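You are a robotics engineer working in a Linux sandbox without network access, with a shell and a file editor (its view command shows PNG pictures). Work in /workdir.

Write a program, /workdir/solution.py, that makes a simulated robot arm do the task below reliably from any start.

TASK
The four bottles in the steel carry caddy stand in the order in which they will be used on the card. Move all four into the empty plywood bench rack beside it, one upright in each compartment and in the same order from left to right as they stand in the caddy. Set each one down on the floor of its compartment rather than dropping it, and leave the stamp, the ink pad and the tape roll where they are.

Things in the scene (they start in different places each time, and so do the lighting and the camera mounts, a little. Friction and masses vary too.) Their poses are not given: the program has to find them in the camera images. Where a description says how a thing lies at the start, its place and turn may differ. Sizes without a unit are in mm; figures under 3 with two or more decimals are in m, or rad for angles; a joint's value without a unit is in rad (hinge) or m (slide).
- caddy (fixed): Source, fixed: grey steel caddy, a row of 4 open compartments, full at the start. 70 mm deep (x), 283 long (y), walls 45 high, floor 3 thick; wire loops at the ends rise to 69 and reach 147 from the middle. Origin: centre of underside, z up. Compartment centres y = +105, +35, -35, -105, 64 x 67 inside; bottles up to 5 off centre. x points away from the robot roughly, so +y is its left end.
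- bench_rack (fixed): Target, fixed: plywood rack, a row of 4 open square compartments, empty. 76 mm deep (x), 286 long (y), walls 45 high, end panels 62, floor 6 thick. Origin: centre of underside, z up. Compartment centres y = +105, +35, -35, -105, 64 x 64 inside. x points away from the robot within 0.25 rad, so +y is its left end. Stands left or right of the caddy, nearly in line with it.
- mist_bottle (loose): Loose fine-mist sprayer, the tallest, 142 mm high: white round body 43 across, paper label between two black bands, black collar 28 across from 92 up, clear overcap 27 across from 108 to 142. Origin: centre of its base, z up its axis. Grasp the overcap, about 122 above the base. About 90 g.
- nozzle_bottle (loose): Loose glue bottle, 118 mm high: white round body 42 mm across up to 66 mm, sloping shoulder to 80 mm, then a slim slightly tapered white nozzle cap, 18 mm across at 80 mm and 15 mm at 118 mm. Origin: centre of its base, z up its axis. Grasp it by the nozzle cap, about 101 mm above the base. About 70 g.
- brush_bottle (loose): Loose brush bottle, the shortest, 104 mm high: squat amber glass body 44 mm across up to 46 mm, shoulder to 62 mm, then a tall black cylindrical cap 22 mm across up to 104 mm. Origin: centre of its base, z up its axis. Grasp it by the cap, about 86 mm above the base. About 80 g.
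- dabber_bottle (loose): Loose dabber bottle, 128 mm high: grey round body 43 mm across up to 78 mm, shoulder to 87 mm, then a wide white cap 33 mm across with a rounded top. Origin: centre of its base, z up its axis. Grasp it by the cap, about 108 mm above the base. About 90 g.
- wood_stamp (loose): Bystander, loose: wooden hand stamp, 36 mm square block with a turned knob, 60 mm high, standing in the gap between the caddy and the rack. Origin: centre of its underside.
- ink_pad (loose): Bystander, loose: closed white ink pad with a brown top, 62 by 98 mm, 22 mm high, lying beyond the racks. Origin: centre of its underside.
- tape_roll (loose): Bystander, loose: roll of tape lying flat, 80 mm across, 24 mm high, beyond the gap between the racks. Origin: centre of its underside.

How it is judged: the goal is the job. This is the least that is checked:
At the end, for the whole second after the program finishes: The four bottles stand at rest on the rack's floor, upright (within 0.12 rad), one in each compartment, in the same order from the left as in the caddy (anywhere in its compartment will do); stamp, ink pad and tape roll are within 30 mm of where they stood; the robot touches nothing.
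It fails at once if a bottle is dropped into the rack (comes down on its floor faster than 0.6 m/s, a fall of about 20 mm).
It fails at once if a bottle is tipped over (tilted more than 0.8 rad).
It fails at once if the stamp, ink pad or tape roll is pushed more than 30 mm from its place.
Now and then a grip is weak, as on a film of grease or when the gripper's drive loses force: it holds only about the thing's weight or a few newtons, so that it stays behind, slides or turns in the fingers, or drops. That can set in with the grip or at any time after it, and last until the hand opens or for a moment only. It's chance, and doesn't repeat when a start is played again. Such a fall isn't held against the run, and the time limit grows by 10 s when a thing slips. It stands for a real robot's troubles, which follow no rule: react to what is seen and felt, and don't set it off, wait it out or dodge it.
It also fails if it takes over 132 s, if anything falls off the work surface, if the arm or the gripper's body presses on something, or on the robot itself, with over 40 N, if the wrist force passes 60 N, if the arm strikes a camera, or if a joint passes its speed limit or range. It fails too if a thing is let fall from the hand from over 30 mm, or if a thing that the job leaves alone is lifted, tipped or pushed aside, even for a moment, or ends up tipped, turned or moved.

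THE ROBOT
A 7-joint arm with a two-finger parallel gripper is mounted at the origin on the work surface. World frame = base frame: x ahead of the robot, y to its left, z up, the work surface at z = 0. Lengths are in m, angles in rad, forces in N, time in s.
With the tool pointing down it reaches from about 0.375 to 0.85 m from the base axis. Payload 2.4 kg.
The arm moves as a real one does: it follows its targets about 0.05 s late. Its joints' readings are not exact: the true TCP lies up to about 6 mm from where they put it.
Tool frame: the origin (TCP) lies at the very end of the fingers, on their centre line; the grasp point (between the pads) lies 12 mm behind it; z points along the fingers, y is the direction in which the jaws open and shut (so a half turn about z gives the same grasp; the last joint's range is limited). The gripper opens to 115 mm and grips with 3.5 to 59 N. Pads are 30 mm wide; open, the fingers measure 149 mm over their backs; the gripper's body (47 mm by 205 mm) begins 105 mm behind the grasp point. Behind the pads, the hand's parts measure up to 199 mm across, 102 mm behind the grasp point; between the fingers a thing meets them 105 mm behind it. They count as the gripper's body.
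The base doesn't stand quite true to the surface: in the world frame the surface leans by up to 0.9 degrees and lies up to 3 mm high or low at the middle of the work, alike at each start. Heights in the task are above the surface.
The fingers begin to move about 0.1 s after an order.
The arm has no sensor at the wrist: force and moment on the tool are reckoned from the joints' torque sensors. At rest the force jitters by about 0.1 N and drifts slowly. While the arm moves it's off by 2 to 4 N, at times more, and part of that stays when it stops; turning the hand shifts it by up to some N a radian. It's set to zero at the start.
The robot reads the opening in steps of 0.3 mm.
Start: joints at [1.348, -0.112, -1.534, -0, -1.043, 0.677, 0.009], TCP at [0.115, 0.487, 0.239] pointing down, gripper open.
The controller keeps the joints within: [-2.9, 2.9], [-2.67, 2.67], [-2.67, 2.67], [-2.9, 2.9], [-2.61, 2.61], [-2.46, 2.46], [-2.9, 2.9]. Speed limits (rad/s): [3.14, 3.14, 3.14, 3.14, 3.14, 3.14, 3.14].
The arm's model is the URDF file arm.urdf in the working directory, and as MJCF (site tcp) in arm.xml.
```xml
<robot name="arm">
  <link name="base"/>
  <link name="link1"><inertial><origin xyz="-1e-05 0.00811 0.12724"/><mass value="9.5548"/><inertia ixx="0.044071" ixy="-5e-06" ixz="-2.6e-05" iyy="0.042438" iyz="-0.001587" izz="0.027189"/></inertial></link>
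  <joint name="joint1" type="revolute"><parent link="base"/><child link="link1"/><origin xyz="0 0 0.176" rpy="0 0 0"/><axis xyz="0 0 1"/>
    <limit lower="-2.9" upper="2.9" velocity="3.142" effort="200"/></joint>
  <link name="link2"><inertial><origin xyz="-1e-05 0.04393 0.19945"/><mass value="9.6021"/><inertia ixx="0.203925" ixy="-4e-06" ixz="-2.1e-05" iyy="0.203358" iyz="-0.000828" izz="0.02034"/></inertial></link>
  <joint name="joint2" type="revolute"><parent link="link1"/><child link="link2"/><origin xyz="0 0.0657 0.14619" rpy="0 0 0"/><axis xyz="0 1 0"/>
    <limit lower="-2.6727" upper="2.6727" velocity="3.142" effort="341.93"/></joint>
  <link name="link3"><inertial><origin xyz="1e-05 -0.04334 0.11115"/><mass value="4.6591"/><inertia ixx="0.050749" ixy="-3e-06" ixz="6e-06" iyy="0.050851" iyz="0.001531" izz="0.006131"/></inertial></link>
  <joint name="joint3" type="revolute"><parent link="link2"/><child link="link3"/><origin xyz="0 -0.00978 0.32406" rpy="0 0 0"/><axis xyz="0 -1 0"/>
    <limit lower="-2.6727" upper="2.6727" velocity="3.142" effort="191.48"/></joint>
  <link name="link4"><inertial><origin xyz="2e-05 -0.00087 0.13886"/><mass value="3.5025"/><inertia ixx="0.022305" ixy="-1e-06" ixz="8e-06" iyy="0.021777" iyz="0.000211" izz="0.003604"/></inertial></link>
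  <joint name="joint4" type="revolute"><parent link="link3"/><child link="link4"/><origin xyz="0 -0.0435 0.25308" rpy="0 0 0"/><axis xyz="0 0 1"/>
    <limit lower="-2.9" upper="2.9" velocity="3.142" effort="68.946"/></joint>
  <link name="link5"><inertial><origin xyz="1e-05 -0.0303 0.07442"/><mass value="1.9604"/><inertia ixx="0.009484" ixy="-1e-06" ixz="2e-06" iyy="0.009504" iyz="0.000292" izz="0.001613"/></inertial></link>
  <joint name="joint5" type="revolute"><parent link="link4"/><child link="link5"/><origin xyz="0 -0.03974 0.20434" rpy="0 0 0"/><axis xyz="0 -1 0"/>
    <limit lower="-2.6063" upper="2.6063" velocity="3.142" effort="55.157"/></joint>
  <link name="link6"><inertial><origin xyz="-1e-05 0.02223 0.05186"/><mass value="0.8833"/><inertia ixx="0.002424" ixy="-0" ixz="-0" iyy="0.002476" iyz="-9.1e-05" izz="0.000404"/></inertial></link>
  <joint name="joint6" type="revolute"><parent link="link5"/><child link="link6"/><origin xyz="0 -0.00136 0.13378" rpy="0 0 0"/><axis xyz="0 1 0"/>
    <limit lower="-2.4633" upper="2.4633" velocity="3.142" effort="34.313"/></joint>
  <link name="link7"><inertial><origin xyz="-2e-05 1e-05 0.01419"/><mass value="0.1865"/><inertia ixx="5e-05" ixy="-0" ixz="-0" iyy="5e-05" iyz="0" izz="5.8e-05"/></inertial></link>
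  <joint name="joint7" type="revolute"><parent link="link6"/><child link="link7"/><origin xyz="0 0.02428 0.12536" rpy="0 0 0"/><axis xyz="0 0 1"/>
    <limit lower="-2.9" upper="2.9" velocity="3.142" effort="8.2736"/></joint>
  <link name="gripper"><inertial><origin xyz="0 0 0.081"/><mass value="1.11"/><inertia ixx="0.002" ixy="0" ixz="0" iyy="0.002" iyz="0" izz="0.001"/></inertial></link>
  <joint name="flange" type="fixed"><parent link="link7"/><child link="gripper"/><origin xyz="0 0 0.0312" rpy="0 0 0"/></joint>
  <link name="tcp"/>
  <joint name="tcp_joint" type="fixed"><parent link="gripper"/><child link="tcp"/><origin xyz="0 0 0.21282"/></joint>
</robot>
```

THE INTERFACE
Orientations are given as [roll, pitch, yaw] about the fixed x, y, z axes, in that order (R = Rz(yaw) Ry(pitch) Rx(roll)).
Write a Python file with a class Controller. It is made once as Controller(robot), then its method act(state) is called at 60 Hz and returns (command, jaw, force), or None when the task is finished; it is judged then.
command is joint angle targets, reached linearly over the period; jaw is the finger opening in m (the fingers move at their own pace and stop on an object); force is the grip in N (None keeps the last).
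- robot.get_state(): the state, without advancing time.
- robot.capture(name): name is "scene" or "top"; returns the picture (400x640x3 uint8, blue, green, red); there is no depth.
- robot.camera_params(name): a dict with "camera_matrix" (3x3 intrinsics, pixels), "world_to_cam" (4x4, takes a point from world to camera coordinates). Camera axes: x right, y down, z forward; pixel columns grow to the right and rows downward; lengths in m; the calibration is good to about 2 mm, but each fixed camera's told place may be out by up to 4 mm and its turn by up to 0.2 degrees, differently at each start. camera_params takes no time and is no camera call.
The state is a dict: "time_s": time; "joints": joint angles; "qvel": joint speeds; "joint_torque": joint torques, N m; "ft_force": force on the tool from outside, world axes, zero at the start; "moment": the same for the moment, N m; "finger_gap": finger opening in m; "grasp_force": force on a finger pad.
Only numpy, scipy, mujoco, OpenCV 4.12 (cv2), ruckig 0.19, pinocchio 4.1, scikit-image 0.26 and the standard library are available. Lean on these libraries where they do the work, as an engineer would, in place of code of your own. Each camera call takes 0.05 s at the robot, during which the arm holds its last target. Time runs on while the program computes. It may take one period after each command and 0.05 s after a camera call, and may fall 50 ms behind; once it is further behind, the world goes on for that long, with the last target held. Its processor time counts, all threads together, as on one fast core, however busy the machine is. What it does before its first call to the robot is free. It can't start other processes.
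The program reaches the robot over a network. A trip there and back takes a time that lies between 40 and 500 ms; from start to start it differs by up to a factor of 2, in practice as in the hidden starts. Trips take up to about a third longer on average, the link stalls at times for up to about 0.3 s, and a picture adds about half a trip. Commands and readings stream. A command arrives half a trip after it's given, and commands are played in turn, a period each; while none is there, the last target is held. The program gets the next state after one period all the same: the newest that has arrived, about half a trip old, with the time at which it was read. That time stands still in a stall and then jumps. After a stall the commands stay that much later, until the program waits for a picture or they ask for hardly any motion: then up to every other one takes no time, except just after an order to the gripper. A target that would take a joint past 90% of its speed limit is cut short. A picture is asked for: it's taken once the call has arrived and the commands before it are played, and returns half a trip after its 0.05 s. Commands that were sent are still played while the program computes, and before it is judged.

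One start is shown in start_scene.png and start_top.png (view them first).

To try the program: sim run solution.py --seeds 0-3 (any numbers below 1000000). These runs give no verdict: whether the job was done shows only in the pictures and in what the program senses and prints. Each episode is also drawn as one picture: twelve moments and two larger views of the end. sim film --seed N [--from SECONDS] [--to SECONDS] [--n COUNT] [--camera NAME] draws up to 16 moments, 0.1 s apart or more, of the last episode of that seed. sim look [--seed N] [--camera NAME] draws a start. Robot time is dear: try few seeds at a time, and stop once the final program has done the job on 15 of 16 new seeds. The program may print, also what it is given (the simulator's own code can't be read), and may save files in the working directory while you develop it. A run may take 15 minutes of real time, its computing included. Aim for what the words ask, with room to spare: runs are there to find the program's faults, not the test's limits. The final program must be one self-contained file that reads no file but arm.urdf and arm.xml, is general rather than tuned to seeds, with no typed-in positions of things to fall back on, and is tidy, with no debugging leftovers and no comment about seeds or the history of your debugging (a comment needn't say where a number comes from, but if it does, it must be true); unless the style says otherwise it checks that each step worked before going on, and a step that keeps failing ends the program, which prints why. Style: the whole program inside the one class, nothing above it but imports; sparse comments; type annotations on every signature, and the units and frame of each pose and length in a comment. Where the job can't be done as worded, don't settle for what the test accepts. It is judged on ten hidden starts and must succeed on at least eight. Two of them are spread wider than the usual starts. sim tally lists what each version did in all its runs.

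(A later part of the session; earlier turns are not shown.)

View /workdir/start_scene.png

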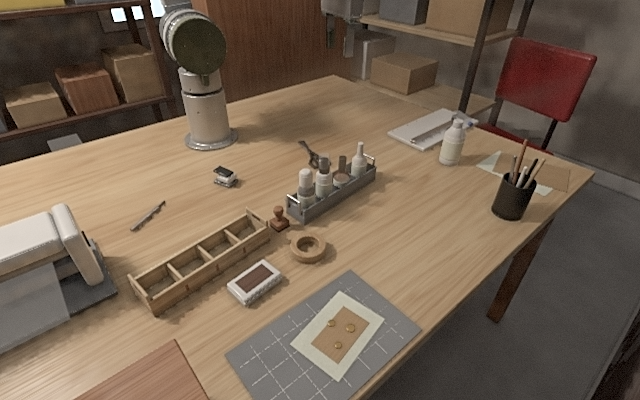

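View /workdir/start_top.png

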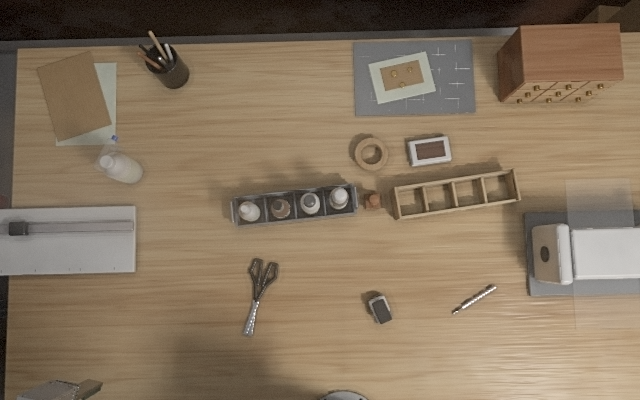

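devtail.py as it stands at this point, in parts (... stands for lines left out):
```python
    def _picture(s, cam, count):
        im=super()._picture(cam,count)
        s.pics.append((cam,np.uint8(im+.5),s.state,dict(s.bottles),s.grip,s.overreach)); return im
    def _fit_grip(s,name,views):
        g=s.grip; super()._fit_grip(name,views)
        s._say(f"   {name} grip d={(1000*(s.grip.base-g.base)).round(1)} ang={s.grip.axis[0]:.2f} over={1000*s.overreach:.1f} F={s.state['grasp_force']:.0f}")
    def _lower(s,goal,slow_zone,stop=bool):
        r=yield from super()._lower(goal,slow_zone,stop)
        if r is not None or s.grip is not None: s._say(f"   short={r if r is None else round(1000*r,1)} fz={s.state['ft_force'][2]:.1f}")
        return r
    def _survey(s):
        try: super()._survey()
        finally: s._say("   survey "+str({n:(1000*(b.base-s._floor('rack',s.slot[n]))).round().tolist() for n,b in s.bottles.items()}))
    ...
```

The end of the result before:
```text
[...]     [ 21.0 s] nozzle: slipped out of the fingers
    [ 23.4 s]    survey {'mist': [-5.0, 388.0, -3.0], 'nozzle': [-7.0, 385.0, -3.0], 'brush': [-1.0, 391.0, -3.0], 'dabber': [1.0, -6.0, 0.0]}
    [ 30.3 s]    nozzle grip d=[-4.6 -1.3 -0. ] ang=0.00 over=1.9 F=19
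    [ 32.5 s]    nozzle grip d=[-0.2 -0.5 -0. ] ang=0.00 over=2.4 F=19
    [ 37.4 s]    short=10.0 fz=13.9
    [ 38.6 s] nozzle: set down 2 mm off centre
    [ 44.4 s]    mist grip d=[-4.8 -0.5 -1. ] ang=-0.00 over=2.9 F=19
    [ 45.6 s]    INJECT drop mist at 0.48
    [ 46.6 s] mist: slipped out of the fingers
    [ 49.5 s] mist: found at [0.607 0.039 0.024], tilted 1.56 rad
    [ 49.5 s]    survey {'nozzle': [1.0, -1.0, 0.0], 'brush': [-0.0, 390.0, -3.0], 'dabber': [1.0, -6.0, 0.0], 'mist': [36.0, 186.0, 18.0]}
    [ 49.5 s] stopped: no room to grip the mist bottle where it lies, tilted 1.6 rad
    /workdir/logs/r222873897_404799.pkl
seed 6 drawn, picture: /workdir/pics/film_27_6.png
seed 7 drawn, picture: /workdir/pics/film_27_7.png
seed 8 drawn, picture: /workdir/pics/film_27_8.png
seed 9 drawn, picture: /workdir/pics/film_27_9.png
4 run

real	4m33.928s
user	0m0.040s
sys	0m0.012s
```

```bash
cd /workdir; cat > v3.py <<'E'
from rl import *
rows=[]
for k in ('108962','276813','945','404799'):
    f=sorted(glob.glob(f'logs/r*_{k}.pkl'))[-1];c,r,L,tr=load(f)
    P=[l for l in L if abs(l['st']['joints']-c.home).max()<.05]
    l=P[1]
    print([round(p['st']['time_s']) for p in P],abs(l['st']['joints']-c.home).max())
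    rows.append(np.hstack([cv2.resize(l['im']['top'][80:320,120:560],None,fx=2,fy=2,interpolation=2),cv2.resize(l['im']['scene'][90:330,60:500],None,fx=2,fy=2,interpolation=2)]))
    last=None
    for st,q,jaw,held in tr:
        key=(round(st['finger_gap']*1000),round(st['grasp_force']/2))
        if held and key!=last and st['finger_gap']<.034 and jaw==0: print('  ',round(st['time_s'],2),(c._tool(st['joints']).pos*1000).round(),round(st['finger_gap']*1000,1),round(st['grasp_force'],1)) if key[0]>10 else 0
        last=key
cv2.imwrite('pics/a.png',np.vstack(rows))
E
python v3.py
```

View /workdir/pics/a.png

```text
[  0.0 s] from the left: brush, nozzle, dabber, mist
[37, 64, 83, 101, 121] 0.009924517006192124
   33.29 [588. 140.  92.] 15.6 14.9
   33.72 [585. 139.  96.] 15.3 13.6
   33.82 [586. 139. 109.] 14.2 13.6
   33.85 [587. 139. 115.] 13.4 13.4
   60.12 [560. -56. 171.] 21.4 6.5
   60.13 [559. -62. 171.] 22.2 0.0
   60.15 [559. -69. 171.] 23.3 0.0
   60.17 [558. -76. 171.] 24.7 0.0
   60.2 [556. -88. 171.] 26.3 0.0
   60.22 [555. -94. 171.] 26.9 0.0
   60.27 [ 552. -110.  171.] 27.7 0.0
   60.36 [ 549. -135.  170.] 27.4 0.0
   60.4 [ 549. -144.  170.] 24.7 0.0
   60.41 [ 549. -146.  170.] 23.8 0.0
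   60.42 [ 548. -149.  170.] 22.2 0.0
   60.44 [ 548. -152.  170.] 20.3 0.0
   60.47 [ 548. -156.  170.] 17.5 0.0
   60.48 [ 547. -158.  170.] 15.6 0.0
   60.5 [ 547. -160.  170.] 13.7 0.0
[  0.0 s] from the left: mist, dabber, nozzle, brush
[23, 61] 0.010805282677693873
   18.99 [ 448. -139.   99.] 32.6 15.0
   19.01 [ 448. -139.   99.] 32.9 8.3
   19.02 [ 448. -139.   99.] 32.9 4.7
   19.06 [ 448. -139.   99.] 33.2 2.9
   19.5 [ 447. -139.  117.] 31.5 0.0
   19.51 [ 447. -139.  118.] 29.6 0.2
   19.52 [ 448. -139.  120.] 25.5 0.1
   19.55 [ 448. -139.  124.] 19.2 0.0
   19.56 [ 448. -139.  126.] 17.3 0.0
   19.57 [ 448. -139.  128.] 12.9 0.0
   57.82 [449. -10. 171.] 21.6 0.1
   57.84 [449.   0. 171.] 23.3 0.0
   57.87 [449.  10. 171.] 25.2 0.0
   57.89 [449.  19. 170.] 26.3 0.0
   57.92 [448.  28. 170.] 26.9 0.0
   57.96 [449.  42. 170.] 27.7 0.0
   58.07 [451.  72. 169.] 26.6 0.0
   58.08 [451.  76. 169.] 25.2 0.0
   58.1 [451.  79. 169.] 23.8 0.0
   58.11 [451.  81. 169.] 23.0 0.0
   58.12 [451.  84. 169.] 21.1 0.0
   58.14 [452.  87. 169.] 19.5 0.0
   58.17 [452.  91. 169.] 16.4 0.0
   58.18 [452.  93. 169.] 14.5 0.0
   58.2 [452.  95. 169.] 12.6 0.0
[  0.0 s] from the left: nozzle, dabber, mist, brush
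Traceback (most recent call last):
  File "/workdir/v3.py", line 6, in <module>
    l=P[1]
      ~^^^
IndexError: list index out of range
```

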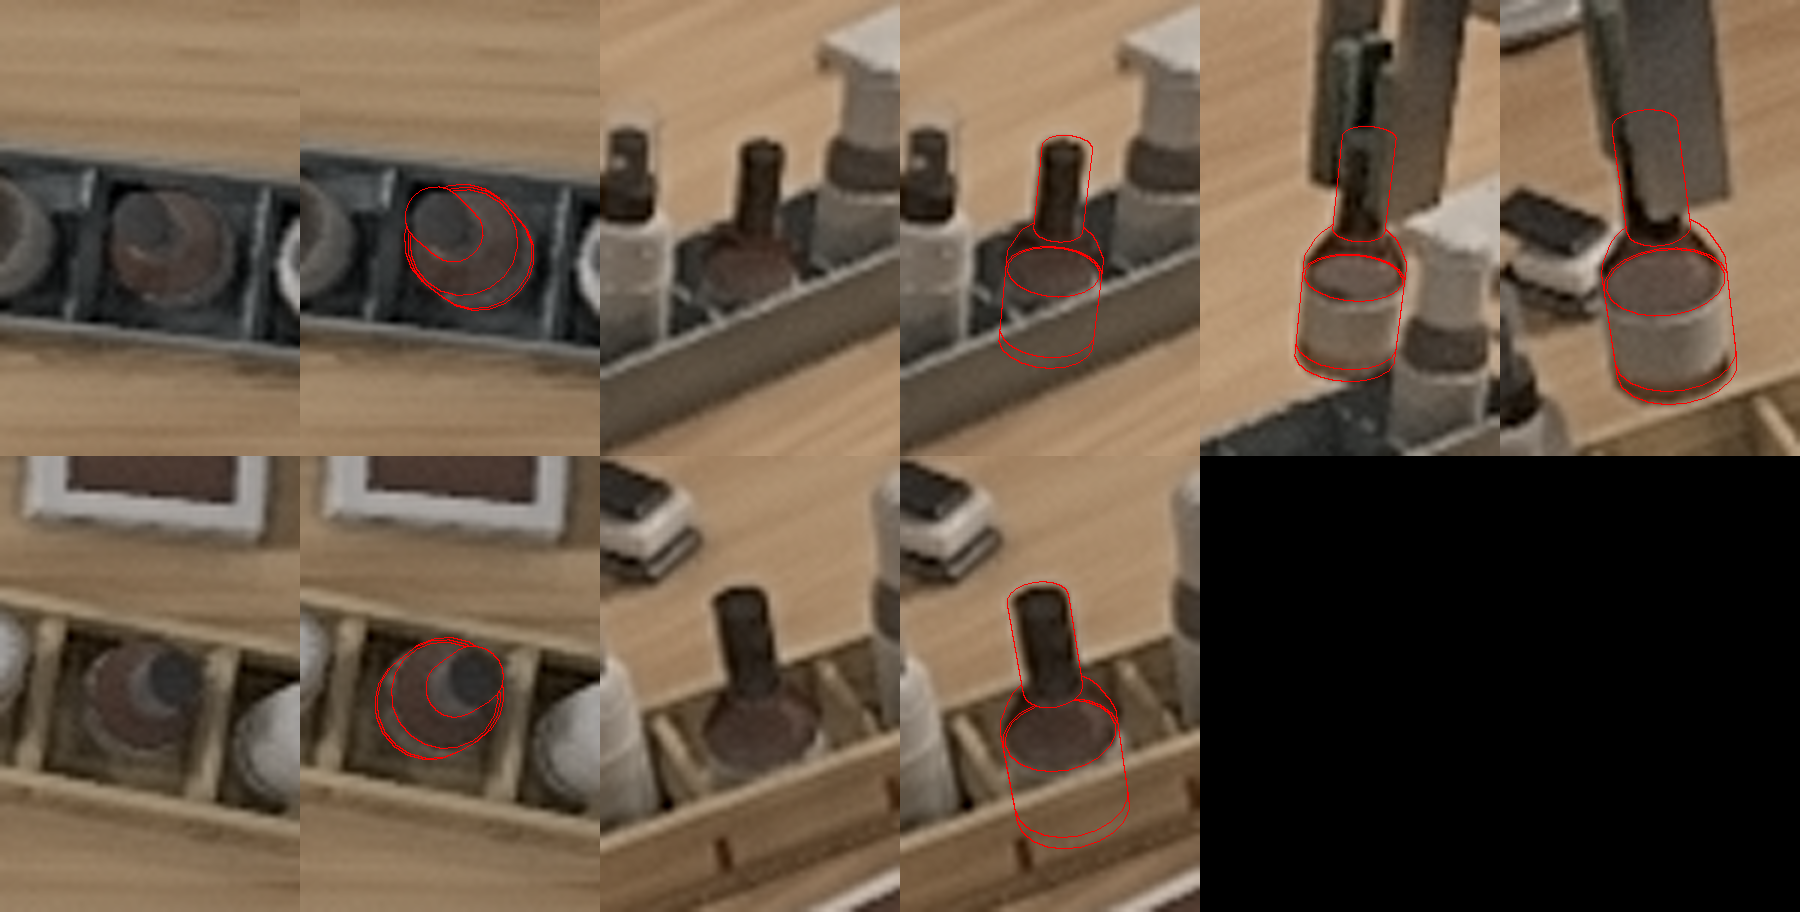

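```bash
cd /workdir; sed -i 's/l=P\[1\]/l=P[min(1,len(P)-1)]/; s/if key\[0\]>10 else 0/if key[0]>10 and st["grasp_force"]>.3 else 0/' v3.py; python v3.py | tail -22
```

View /workdir/pics/a.png

```text
   18.99 [ 448. -139.   99.] 32.6 15.0
   19.01 [ 448. -139.   99.] 32.9 8.3
   19.02 [ 448. -139.   99.] 32.9 4.7
   19.06 [ 448. -139.   99.] 33.2 2.9
[  0.0 s] from the left: nozzle, dabber, mist, brush
[52] 0.009753944180045382
   33.67 [ 512. -288.  198.] 26.6 14.9
   33.68 [ 512. -288.  199.] 26.6 10.3
   33.71 [ 512. -288.  201.] 26.9 8.1
   33.76 [ 512. -288.  203.] 26.6 20.1
[  0.0 s] from the left: brush, mist, nozzle, dabber
[23, 49] 0.009777762774321408
   19.68 [563. 167.  92.] 15.9 14.4
   19.72 [564. 167.  92.] 15.9 12.7
   20.1 [560. 166.  96.] 15.3 12.2
   20.2 [562. 167. 110.] 14.2 12.2
   20.23 [563. 167. 115.] 13.4 12.0
   29.23 [571. 169.  92.] 16.4 19.0
   29.41 [572. 169. 110.] 16.2 19.0
   29.65 [576. 170. 149.] 16.2 18.9
   36.85 [ 577. -216.   93.] 16.2 19.0
   45.79 [565.  26. 208.] 27.7 3.8
```

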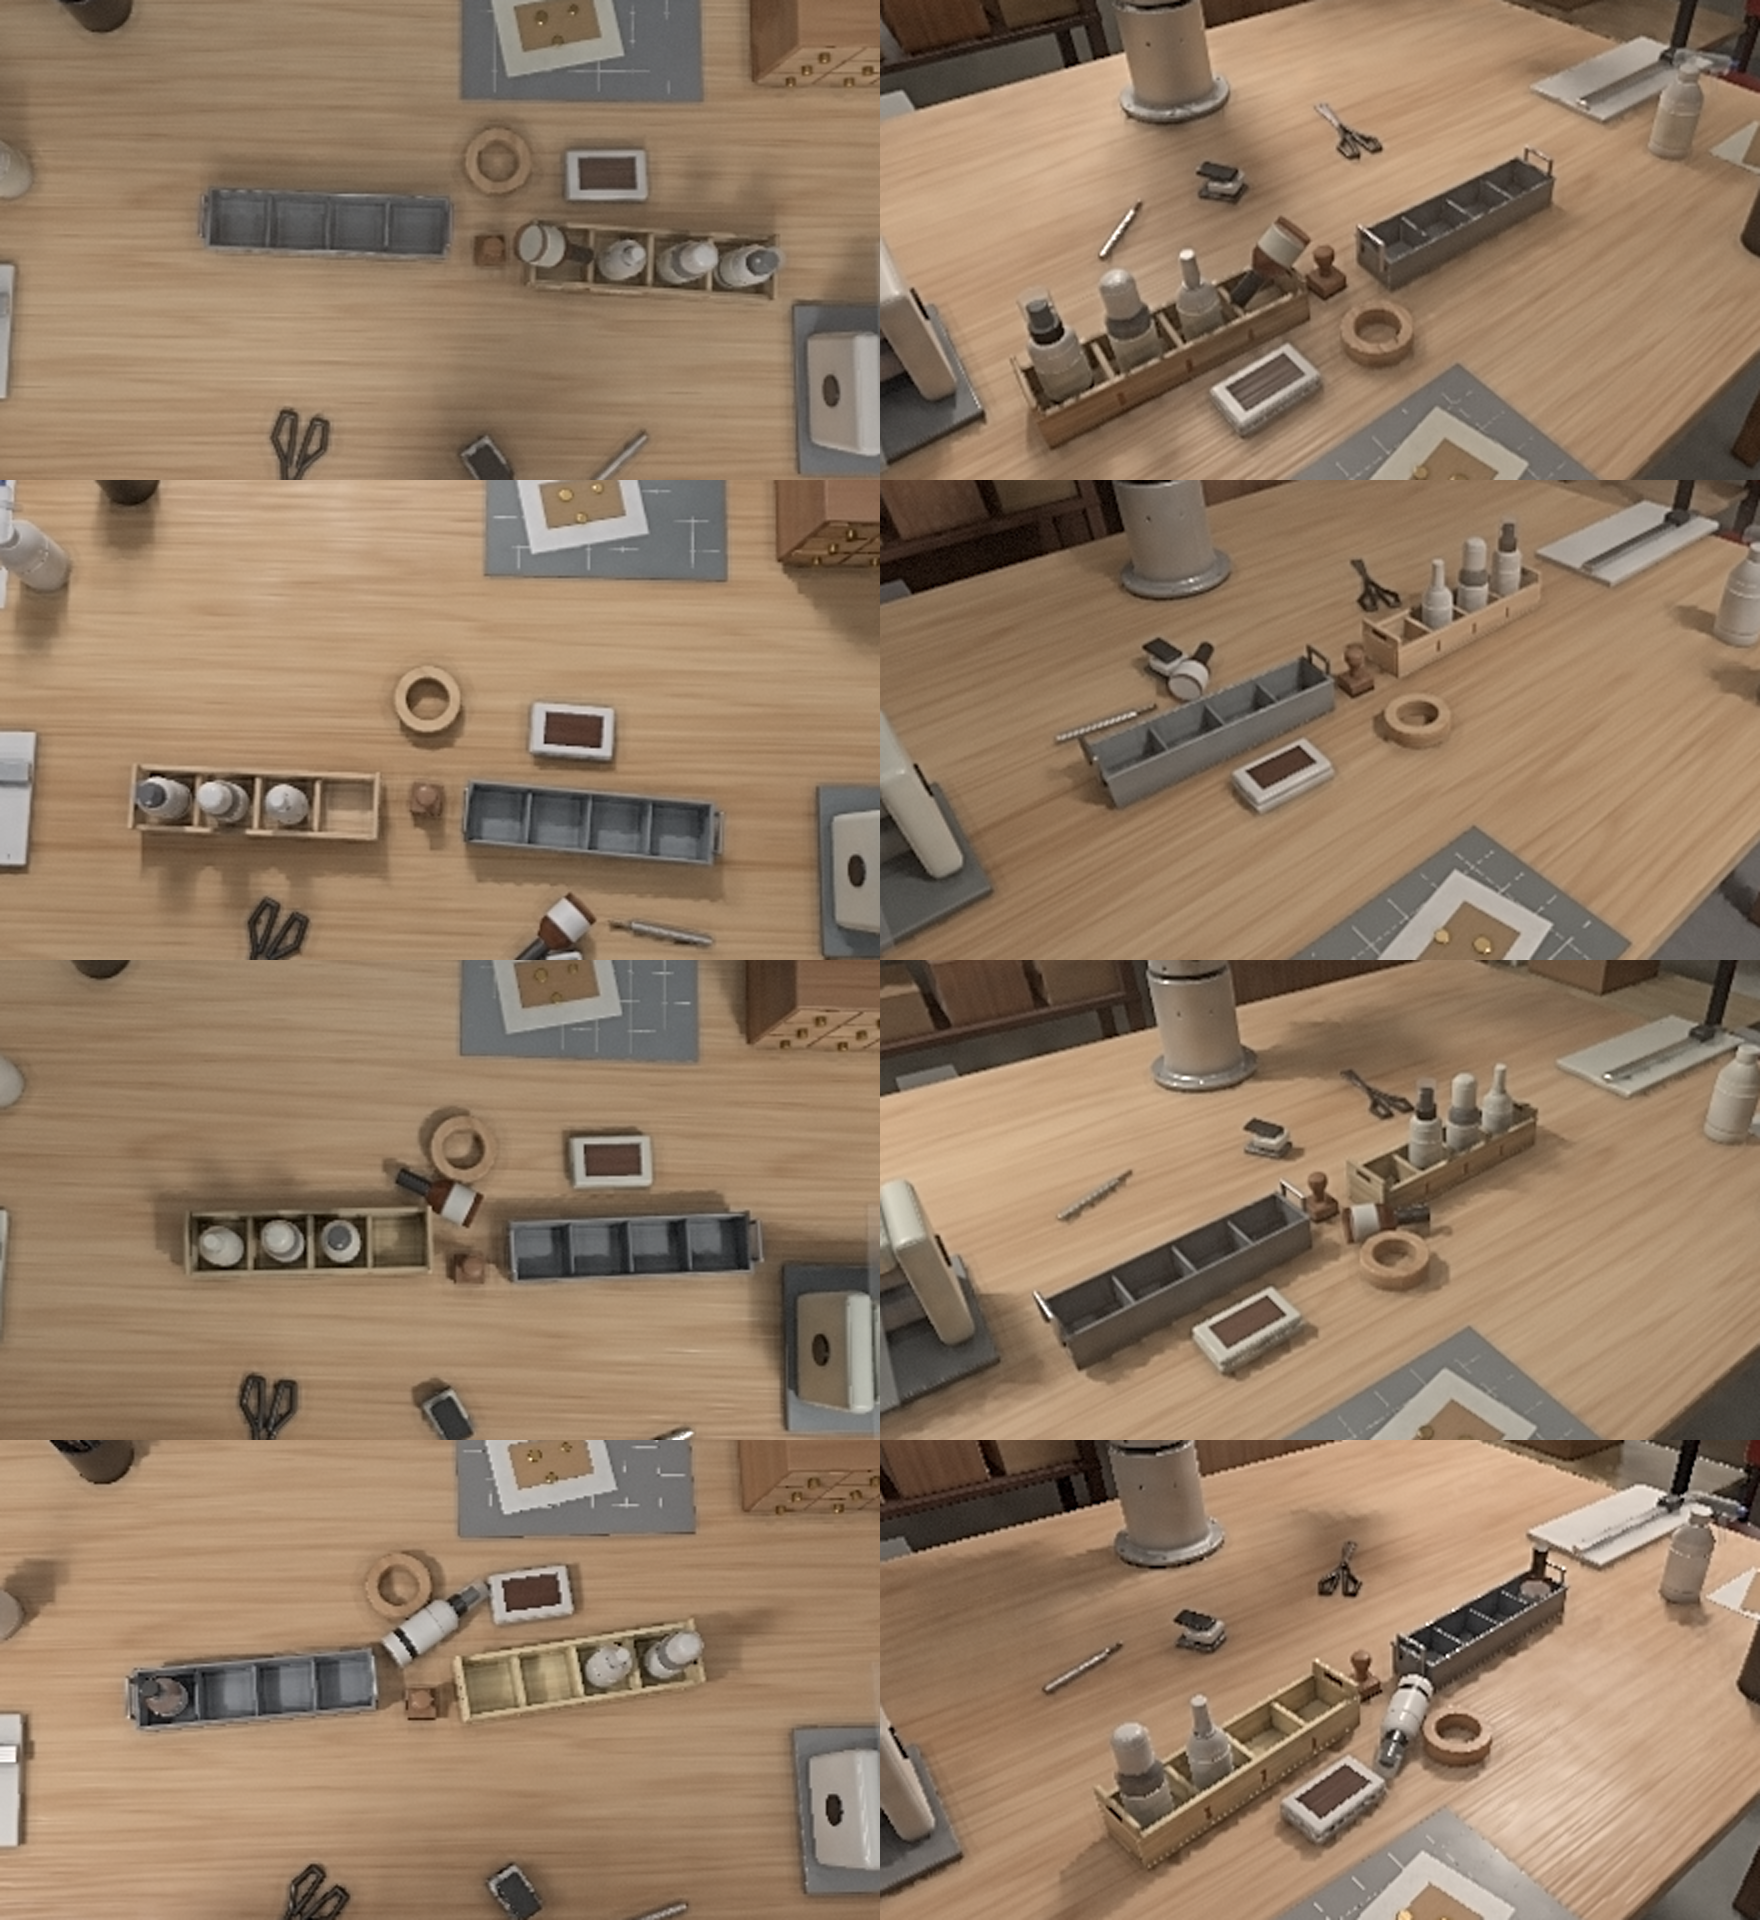

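```bash
cd /workdir; python - <<'E'
from ed import *
rep('''    class Kind(NamedTuple):
        grasp: float  # grasp point above the base, m
        cap: float  # width at the grasp point, m
''','''    class Plan(NamedTuple):
        grasp: Controller.Pose
        width: float  # of the bottle between the pads, m
        goal: Controller.Stance  # where it is to be set down, table frame

    class Kind(NamedTuple):
        grasp: float  # grasp point on the cap, m above the base
        cap: float  # width there, m
        shoulder: float  # top of the straight body, m above the base
''')
for n,a,b in(('mist','0.122, 0.027','0.084'),('nozzle','0.101, 0.016','0.066'),('brush','0.086, 0.022','0.046'),('dabber','0.108, 0.033','0.078')): rep(f'Kind({a}, (',f'Kind({a}, {b}, (')
rep("OVER_BOTTLES = 0.175  # a held bottle's base, over other bottles","OVER_BOTTLES = 0.18  # a held bottle's lower end, over other bottles")
rep('''    PAD_DEPTH = 0.012''','''    BODY_WIDTH = 0.043  # m
    PAD_DEPTH = 0.012''')
rep('''    TOUCH_FORCE = 5.0''','''    FIRM_FORCE = 16.0
    TOUCH_FORCE = 5.0''')
rep("ATTEMPTS = 4","ATTEMPTS = 5")
rep('''        self.first_top: Controller.View | None = None
''','''        self.first_top: Controller.View | None = None
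        self.first_bottles: dict[str, Controller.Stance] = {}  # table frame
''')
rep('''        self.steps = self._job()''','''        self.width = 0.0  # of the held bottle between the pads, m
        self.steps = self._job()''')
rep('''        self._say("from the left: "''','''        self.first_bottles = dict(self.bottles)
        self._say("from the left: "''')
between('    def _is_racked','    def _park','''    def _is_racked(self, name: str) -> bool:
        stance = self.bottles[name]
        return self._stands(stance) and np.linalg.norm(stance.base - self._floor("rack", self.slot[name])) < 0.02

    def _transfer(self, name: str) -> Generator[None, None, bool]:
        """Moves one bottle; False if the bench has to be looked over before going on."""
        start = self.bottles.pop(name)
        plan = self._plan(name, start)
        if not (yield from self._pick(name, start, plan)):
            return False

        height = self._carry_height(start, plan.goal)
        lift = height - start.base[2] - min(0.0, 2 * self._middle(name) * start.axis[2])
        yield from self._move(self._raised(plan.grasp, lift), speed=0.15)
        taken = self.grip
        if not (yield from self._inspect(name)):
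            return False
        if np.linalg.norm((self.grip.base - taken.base)[[0, 2]]) < 0.009 and self._is_firm():
            self.grip = taken
        elif self._stands(start):
            self._say(f"{name}: weak grip, putting it back to grip afresh")
            return (yield from self._set_down(name, start, height))

        rot = self._plan_release(self.grip, plan.width, plan.goal, self.command, self._obstacles())
        if rot is None:
            raise self.Failure(f"no way to set the {name} bottle down as it is held")
        yield from self._move(self._holding(self.grip, plan.goal, rot, height), speed=0.45)
        return (yield from self._inspect(name)) and (yield from self._set_down(name, plan.goal, height))

    def _pick(self, name: str, start: Stance, plan: Plan) -> Generator[None, None, bool]:
        grasp, standing = plan.grasp, self._stands(start)
        self.jaw = opening = self._opening(plan.width, grasp.rot)
        yield from self._move(self._at_height(grasp, self.TRAVEL_HEIGHT), speed=0.6, arc=True)
        yield from self._move(self._raised(grasp, 0.012 if standing else 0.045), speed=0.2)
        short = yield from self._lower(grasp, slow_zone=0.0 if standing else 0.012)
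        if short is not None:
            if short > 0.01:
                self._say(f"{name}: the fingers met something on the way down")
                return False
            yield from self._move(self._raised(grasp, short + 0.002), speed=0.05)

        for _ in range(2):
            yield from self._close()
            gap = self.state["finger_gap"]
            if abs(gap - plan.width) < 0.005 and self._is_firm():
                pos, rot = self._tool(self.state["joints"])
                # The jaws centre the bottle between them and square it to the pads.
                base, axis = (rot.T @ v * [1, 0, 1] for v in (start.base - pos, start.axis))
                self.grip, self.width = self.Stance(base, self._unit(axis)), plan.width
                return True
            self._say(f"{name}: poor grip, {1000 * gap:.0f} mm and {self.state['grasp_force']:.0f} N")
            yield from self._open(opening)
        return False

    def _set_down(self, name: str, goal: Stance, height: float) -> Generator[None, None, bool]:
        """Lowers the held bottle from `height` (m, table frame) to `goal`; True if then seen standing."""
        floor = goal.base[2]
        overrun = 0.012  # m past the expected floor, as a weak grip yields and no touch is felt
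        for _ in range(self.ATTEMPTS):
            rot = self._orient(self.grip, self._tool(self.command).rot[:, 1], goal.axis)
            yield from self._move(self._holding(self.grip, goal, rot, self._held().base[2]), speed=0.1)
            yield from self._move(self._holding(self.grip, goal, rot, self.RIM + 0.012), speed=0.15)
            short = yield from self._lower(self._holding(self.grip, goal, rot, floor - overrun),
                                           slow_zone=overrun + 0.007)
            if self._is_lost():
                self._say(f"{name}: slipped out on the way down")
                return False
            if short is None or short < overrun + 0.008:
                break
            self._say(f"{name}: touched {1000 * (short - overrun):.0f} mm early, looking again")
            # It is on the rim, or has slid and is on the floor: either way its height is now known.
            level = self._held().base[2]
            error = min(self.RIM - level, floor - level, key=abs)
            self.grip = self.Stance(self.grip.base + error * rot[2], self.grip.axis)
            yield from self._move(self._holding(self.grip, goal, rot, height), speed=0.15)
            if not (yield from self._inspect(name)):
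                return False
        else:
            raise self.Failure(f"the {name} bottle keeps catching on the way down")
        yield from self._open(self._opening(self.width, rot))
        self.grip = None
        yield from self._rise()
        if not self._stands(goal):
            return False

        stance, quality = self._find_standing(name, self._look(), goal.base)
        if quality < 0.4:
            self._say(f"{name}: not seen standing where it was set down")
            return False
        self.bottles[name] = stance
        self._say(f"{name}: set down {1000 * np.linalg.norm(stance.base - goal.base):.0f} mm from its mark")
        return True

''')
between('    def _park','    def _obstacles','''    def _park(self) -> Iterator[None]:
        """Returns to the starting posture, where the arm hides nothing."""
        self.grip = None
        self.jaw = max(self.jaw, self.state["finger_gap"])
        yield from self._rise()
        here, height = self._tool(self.command), self._tool(self.home).pos[2]
        down = self._frame(self._unit(here.rot[:, 1] * [1, 1, 0]), -self.UP)
        yield from self._move(self._at_height(here._replace(rot=down), height), speed=0.3)
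        yield from self._follow(np.linspace(self.command, self.home, 4), 1.0)
        yield from self._settle()

    def _is_firm(self) -> bool:
        return self.state["grasp_force"] > self.FIRM_FORCE

    def _is_lost(self) -> bool:
        return self.grip is not None and self.state["finger_gap"] < self.width - 0.006

    def _held(self) -> Stance:
        pos, rot = self._tool(self.state["joints"])
        return self.Stance(pos + rot @ self.grip.base, rot @ self.grip.axis)

    def _opening(self, width: float, rot: np.ndarray) -> float:
        """Finger opening (m) round a part `width` (m) wide: generous only over an upright cap."""
        return width + (0.036 if width < self.BODY_WIDTH and rot[2, 2] < -0.99 else 0.016)

    def _carry_height(self, start: Stance, goal: Stance) -> float:
        """Height (m, table frame) of the base for a carry."""
        way = np.linspace(start.base[:2], goal.base[:2], 30)
        others = self.bottles.values()
        clear = (all(map(self._stands, (start, goal, *others)))
                 and all(np.linalg.norm(way - s.base[:2], axis=1).min() > 0.047 for s in others))
        return self.CARRY_HEIGHT if clear else self.OVER_BOTTLES

    # Choosing tool poses

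    def _plan(self, name: str, start: Stance) -> Plan:
        """A grasp, and the best place that it lets the bottle be taken to."""
        obstacles = self._obstacles()
        grasps = self._grasps(name, start, obstacles)
        for goal in self._goals(name, start, obstacles):
            for pose, width in grasps:
                grip = self.Stance(pose.rot.T @ (start.base - pose.pos), pose.rot.T @ start.axis)
                if not self._releases(grip, width, goal, obstacles):
                    continue
                above = self._at_height(pose, self.TRAVEL_HEIGHT)
                joints = self._reach(self.command, [above, pose, self._raised(pose, self.OVER_BOTTLES)], arc=True)
                if joints is not None and self._plan_release(grip, width, goal, joints, obstacles) is not None:
                    return self.Plan(pose, width, goal)
        raise self.Failure(f"no room to grip the {name} bottle where it is")

    def _grasps(self, name: str, stance: Stance, obstacles: np.ndarray) -> list[tuple[Pose, float]]:
        """Tool poses with room for the hand, best first, each with the width (m) gripped."""
        kind, tilt = self.KINDS[name], np.arccos(stance.axis[2])
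        if self._stands(stance):
            options = [(kind.grasp, self._heading(self.holders["caddy"][2] + turn), 0.0, 0.0, 0.001 * turn)
                       for turn in np.arange(4) * np.pi / 4]
        else:
            # The tool leans `slant` off the bottle's axis, sharing the tilt between pick and place.
            across = self._unit(np.cross(stance.axis, self.UP))
            options = [(along, across, slant, lift, 0.003 * max(slant, tilt - slant) + 0.3 * lift)
                       for along in (kind.grasp, *np.arange(kind.shoulder - 0.01, 0.015, -0.012))
                       for slant in np.arange(0, 2.4, 0.26) if -0.15 < tilt - slant < 0.9
                       for lift in (0.0, 0.005)]
        ranked = []
        for along, across, slant, lift, cost in options:
            width = kind.cap if along > kind.shoulder else self.BODY_WIDTH
            ahead = -Rotation.from_rotvec(across * slant).apply(stance.axis)
            pos = stance.base + along * stance.axis + self.PAD_DEPTH * ahead + lift * self.UP
            poses = [self.Pose(pos, self._frame(side * across, ahead)) for side in (1, -1)]
            room = self._clearance(poses[0], self._opening(width, poses[0].rot), obstacles)
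            if room > 0 and (along > kind.shoulder or slant > 0.5):
                ranked += [(cost - min(room, 0.006) + 1e-4 * self._turn_to(p.rot), p, width) for p in poses]
        return [(pose, width) for _, pose, width in sorted(ranked, key=lambda option: option[0])[:24]]

    def _goals(self, name: str, start: Stance, obstacles: np.ndarray) -> Iterator[Stance]:
        """The bottle's compartment; failing that, for a fallen one, free table to regrip it on."""
        yield self.Stance(self._floor("rack", self.slot[name]), self.UP)
        if self._stands(start):
            return
        spots = self._grid((0.14, 0.34, 0), 0.02) + [0.56, 0, 0]
        spots = spots[np.linalg.norm(spots, axis=1) < 0.72]
        room = spatial.KDTree(obstacles[:, :2]).query(spots[:, :2])[0]
        spot = spots[room.argmax()]
        if room.max() > 0.06:
            yield self.Stance(spot, self.UP)
            for side in (1, -1):
                axis = side * self._unit(np.cross(spot, self.UP))
                yield self.Stance(spot - 0.06 * axis + self.BODY_WIDTH / 2 * self.UP, axis)

    def _releases(self, grip: Stance, width: float, goal: Stance, obstacles: np.ndarray) -> list[list[np.ndarray]]:
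        """Tool orientations with room for the hand at `goal`, in groups; jaws across the row come first."""
        yaw = self.holders["rack"][2]
        lines = ([self._heading(yaw), self._heading(yaw + np.pi / 2)] if self._stands(goal)
                 else [np.cross(goal.axis, self.UP)])
        groups = [[rot for rot in (self._orient(grip, side * line, goal.axis) for side in (1, -1))
                   if rot[2, 2] < -0.45 and 0.002 < self._clearance(
                       self._holding(grip, goal, rot, goal.base[2]), self._opening(width, rot), obstacles)]
                  for line in lines]
        return [group for group in groups if group]

    def _plan_release(self, grip: Stance, width: float, goal: Stance, joints: np.ndarray,
                      obstacles: np.ndarray) -> np.ndarray | None:
        """Tool orientation, reachable from `joints`, that sets a bottle held as `grip` at `goal`."""
        now = self._tool(joints).rot
        for group in self._releases(grip, width, goal, obstacles):
            for rot in sorted(group, key=lambda rot: -np.trace(rot @ now.T)):
                poses = [self._holding(grip, goal, rot, z) for z in (self.OVER_BOTTLES, goal.base[2] - 0.012)]
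                if self._reach(joints, poses) is not None:
                    return rot
        return None

''')
rep('''        # Whatever showed strong edges on the open table at the start is a low bystander.
        rows, cols = np.nonzero(np.linalg.norm(self.first_top.cues[..., :2], axis=2) > 0.8)
        low = self._cast(self.first_top, np.c_[cols, rows], 0.022)
''','''        # Whatever showed strong edges or no wood colour at the start is taken for a low bystander.
        top = self.first_top
        marked = np.uint8((np.linalg.norm(top.cues[..., :2], axis=2) > 0.85) | (top.warmth < 0.35))
        for name, stance in self.first_bottles.items():
            self._fill(marked, self._project(top, self._body(name, stance).reshape(-1, 3)))
        low = self._cast(top, 2 * np.argwhere(marked[::2, ::2])[:, ::-1], 0.022)
''')
rep('''        near = obstacles[np.linalg.norm(obstacles - pose.pos, axis=1) < 0.35]
''','''        distance = np.linalg.norm(obstacles - pose.pos, axis=1)
        near = obstacles[distance < np.where(obstacles[:, 2] > 0.03, 0.35, 0.15)]
''')
between('    def _upright','    def _raised','''    def _orient(self, grip: Stance, across: np.ndarray, axis: np.ndarray) -> np.ndarray:
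        """Tool orientation that holds the bottle along `axis`, jaws along `across` (table frame)."""
        return self._frame(across, axis) @ self._frame(np.array([0.0, 1.0, 0.0]), grip.axis).T

    def _holding(self, grip: Stance, goal: Stance, rot: np.ndarray, height: float) -> Pose:
        """Tool pose with the bottle's base over that of `goal`, at `height` (m, table frame)."""
        return self.Pose(np.r_[goal.base[:2], height] - rot @ grip.base, rot)

''')
rep('''    def _lower(self, goal: Pose, slow_zone: float,
               stop: Callable[[], bool] = bool) -> Generator[None, None, float | None]:''','''    def _lower(self, goal: Pose, slow_zone: float) -> Generator[None, None, float | None]:''')
rep("Returns how far (m) above `goal` it was halted, or None if nothing halted it.","Returns how far (m) above `goal` it touched something, or None if it did not.")
rep("while dwell < 12 and not stop():","while dwell < 12 and not self._is_lost():")
rep("        return left if stop() else None\n","        return None\n")
rep("hold=0.2, timeout=1.8","hold=0.25, timeout=1.8")
between('''        if self._holds(name):
            self._fit_grip''','    def _fit_grip','''        if not self._is_lost():
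            self._fit_grip(name, self._look())
            yield from self._settle()
        if self._is_lost():
            self._say(f"{name}: slipped out of the fingers")
        return not self._is_lost()

''')
between('        top, before = views[0]','        axes = [np.r_','''        top, before = views[0], self.first_top
        changed = np.uint8((abs(top.luma - before.luma) > 0.2) | (abs(top.warmth - before.warmth) > 0.25))
        changed &= self._free(top, None, self.bottles)
        # Shadows keep the wood's hue, and the caddy changes anyway as it empties.
        weight = np.float32(changed * (top.warmth < 0.65 * np.exp(top.luma)))
        emptied = np.ones_like(weight)
        for other, stance in self.first_bottles.items():
            self._fill(emptied, self._project(top, self._body(other, stance).reshape(-1, 3)), (0.25,))
        density = cv2.GaussianBlur(weight * emptied, (0, 0), 7)
        views = [top._replace(cues=top.cues * cv2.dilate(changed, np.ones((5, 5)))[..., None]), *views[1:]]
        blurred = [view._replace(cues=cv2.GaussianBlur(
            view.cues * self._free(view, None, self.bottles)[..., None], (0, 0), 1.2)) for view in views]
        middle = self._middle(name)
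''')
rep("for tilt in (0.0, 0.3, 0.55, 0.9, 1.25, np.pi / 2, 1.9, 2.3)","for tilt in (0.0, 0.3, 0.55, 0.9, 1.25, np.pi / 2, 1.9, 2.2, 2.5, 2.8)")
rep("        middle = self.KINDS[name].profile[-1][2] / 2000  # m above the base\n","        middle = self._middle(name)\n")
rep('''    def _body(self''','''    def _middle(self, name: str) -> float:
        """Half the bottle's height, m."""
        return self.KINDS[name].profile[-1][2] / 2000

    @staticmethod
    def _stands(stance: Stance) -> bool:
        return stance.axis[2] > 0.995

    def _body(self''')
rep("return stance, score / share","return stance, score / max(share, 1.0)")
rep("import interpolate, ndimage, optimize","import interpolate, ndimage, optimize, spatial")
f='devtail.py'
rep("slow_zone,stop=bool","slow_zone",f);rep("slow_zone,stop)","slow_zone)",f)
rep("    def _survey(s):","""    def _plan(s,name,start):
        p=super()._plan(name,start)
        if not s._stands(start): s._say(f"   plan width={p.width} pick_tilt={np.arccos(-p.grasp.rot[2,2]):.2f} goal={p.goal.base.round(3)} {p.goal.axis.round(1)}")
        return p
    def _survey(s):""",f)
E
cat > v4.py <<'E'
from rl import *
rows=[]
po=C._polish
def pol(s,*a):
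    r=po(s,*a);s.qs.append(round(float(r[1]),2));return r
C._polish=pol
fs=sorted(glob.glob('logs/r*.pkl'))
fs=[f for f in fs if any(k in f for k in sys.argv[1:])]
for f in fs:
    c,r,L,tr=load(f);print(f)
    for l in [l for l in L if abs(l['st']['joints']-c.home).max()<.05][:3]:
        v=use(c,r,l);c.grip=None;c.qs=[];t=time.time()
        try:
            c._survey()
            if not c.qs: continue
            print('  q',c.qs,round(time.time()-t,1))
            for n in list(c.bottles):
                s=c.bottles[n]
                if not c._stands(s):
                    rows.append(np.hstack([crop(c,r.im[m],v[k],n,s,S=4,w=55,h=45) for k,m in enumerate(('top','scene'))]))
                    c.bottles.pop(n);t=time.time();print('  grasps',len(c._grasps(n,s,c._obstacles())));p=c._plan(n,s);print('  plan',p.width,np.arccos(-p.grasp.rot[2,2]).round(2),p.goal,round(time.time()-t,1));c.bottles[n]=s
        except C.Failure as e: print('  FAIL',e,c.qs,round(time.time()-t,1))
if len(rows)%2: rows.append(rows[0]*0)
cv2.imwrite('pics/a.png',np.vstack([np.hstack(rows[i:i+2]) for i in range(0,len(rows),2)]))
E
export OMP_NUM_THREADS=1 OPENBLAS_NUM_THREADS=1; python v4.py _108962 _276813 _945 _404799
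```

View /workdir/pics/a.png

```text
[  0.0 s] from the left: nozzle, dabber, mist, brush
logs/r222858068_945.pkl
[ 51.9 s] brush: found at [ 0.553 -0.072  0.022], tilted 1.55 rad
  q [0.79, 0.8, 0.64, 0.49] 4.9
  grasps 0
  FAIL no room to grip the brush bottle where it is [0.79, 0.8, 0.64, 0.49] 0.2
[  0.0 s] from the left: brush, mist, nozzle, dabber
logs/r222873897_404799.pkl
[ 49.5 s] mist: found at [0.606 0.039 0.023], tilted 1.56 rad
  q [0.89, 0.89, 0.6, 0.88] 4.8
  grasps 0
  FAIL no room to grip the mist bottle where it is [0.89, 0.89, 0.6, 0.88] 0.3
[  0.0 s] from the left: mist, dabber, nozzle, brush
logs/r222901683_276813.pkl
[ 61.2 s] brush: found at [ 0.353 -0.17   0.024], tilted 1.60 rad
  q [0.8, 0.87, 0.55, 0.44] 4.8
  grasps 2
  FAIL no room to grip the brush bottle where it is [0.8, 0.87, 0.55, 0.44] 0.3
[  0.0 s] from the left: brush, nozzle, dabber, mist
logs/r223019435_108962.pkl
[ 63.9 s] brush: found at [ 0.558 -0.12   0.106], tilted 2.31 rad
  q [0.75, 0.73, 0.73, 0.59] 5.0
  grasps 24
  plan 0.043 0.75 Stance(base=array([0.384, 0.368, 0.021]), axis=array([ 0.606, -0.795,  0.   ])) 0.2
[ 83.0 s] brush: found at [ 0.559 -0.119  0.106], tilted 2.27 rad
  q [0.76, 0.74, 0.73, 0.62] 4.9
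  grasps 24
  plan 0.043 0.71 Stance(base=array([0.384, 0.368, 0.021]), axis=array([ 0.606, -0.795,  0.   ])) 0.3
```

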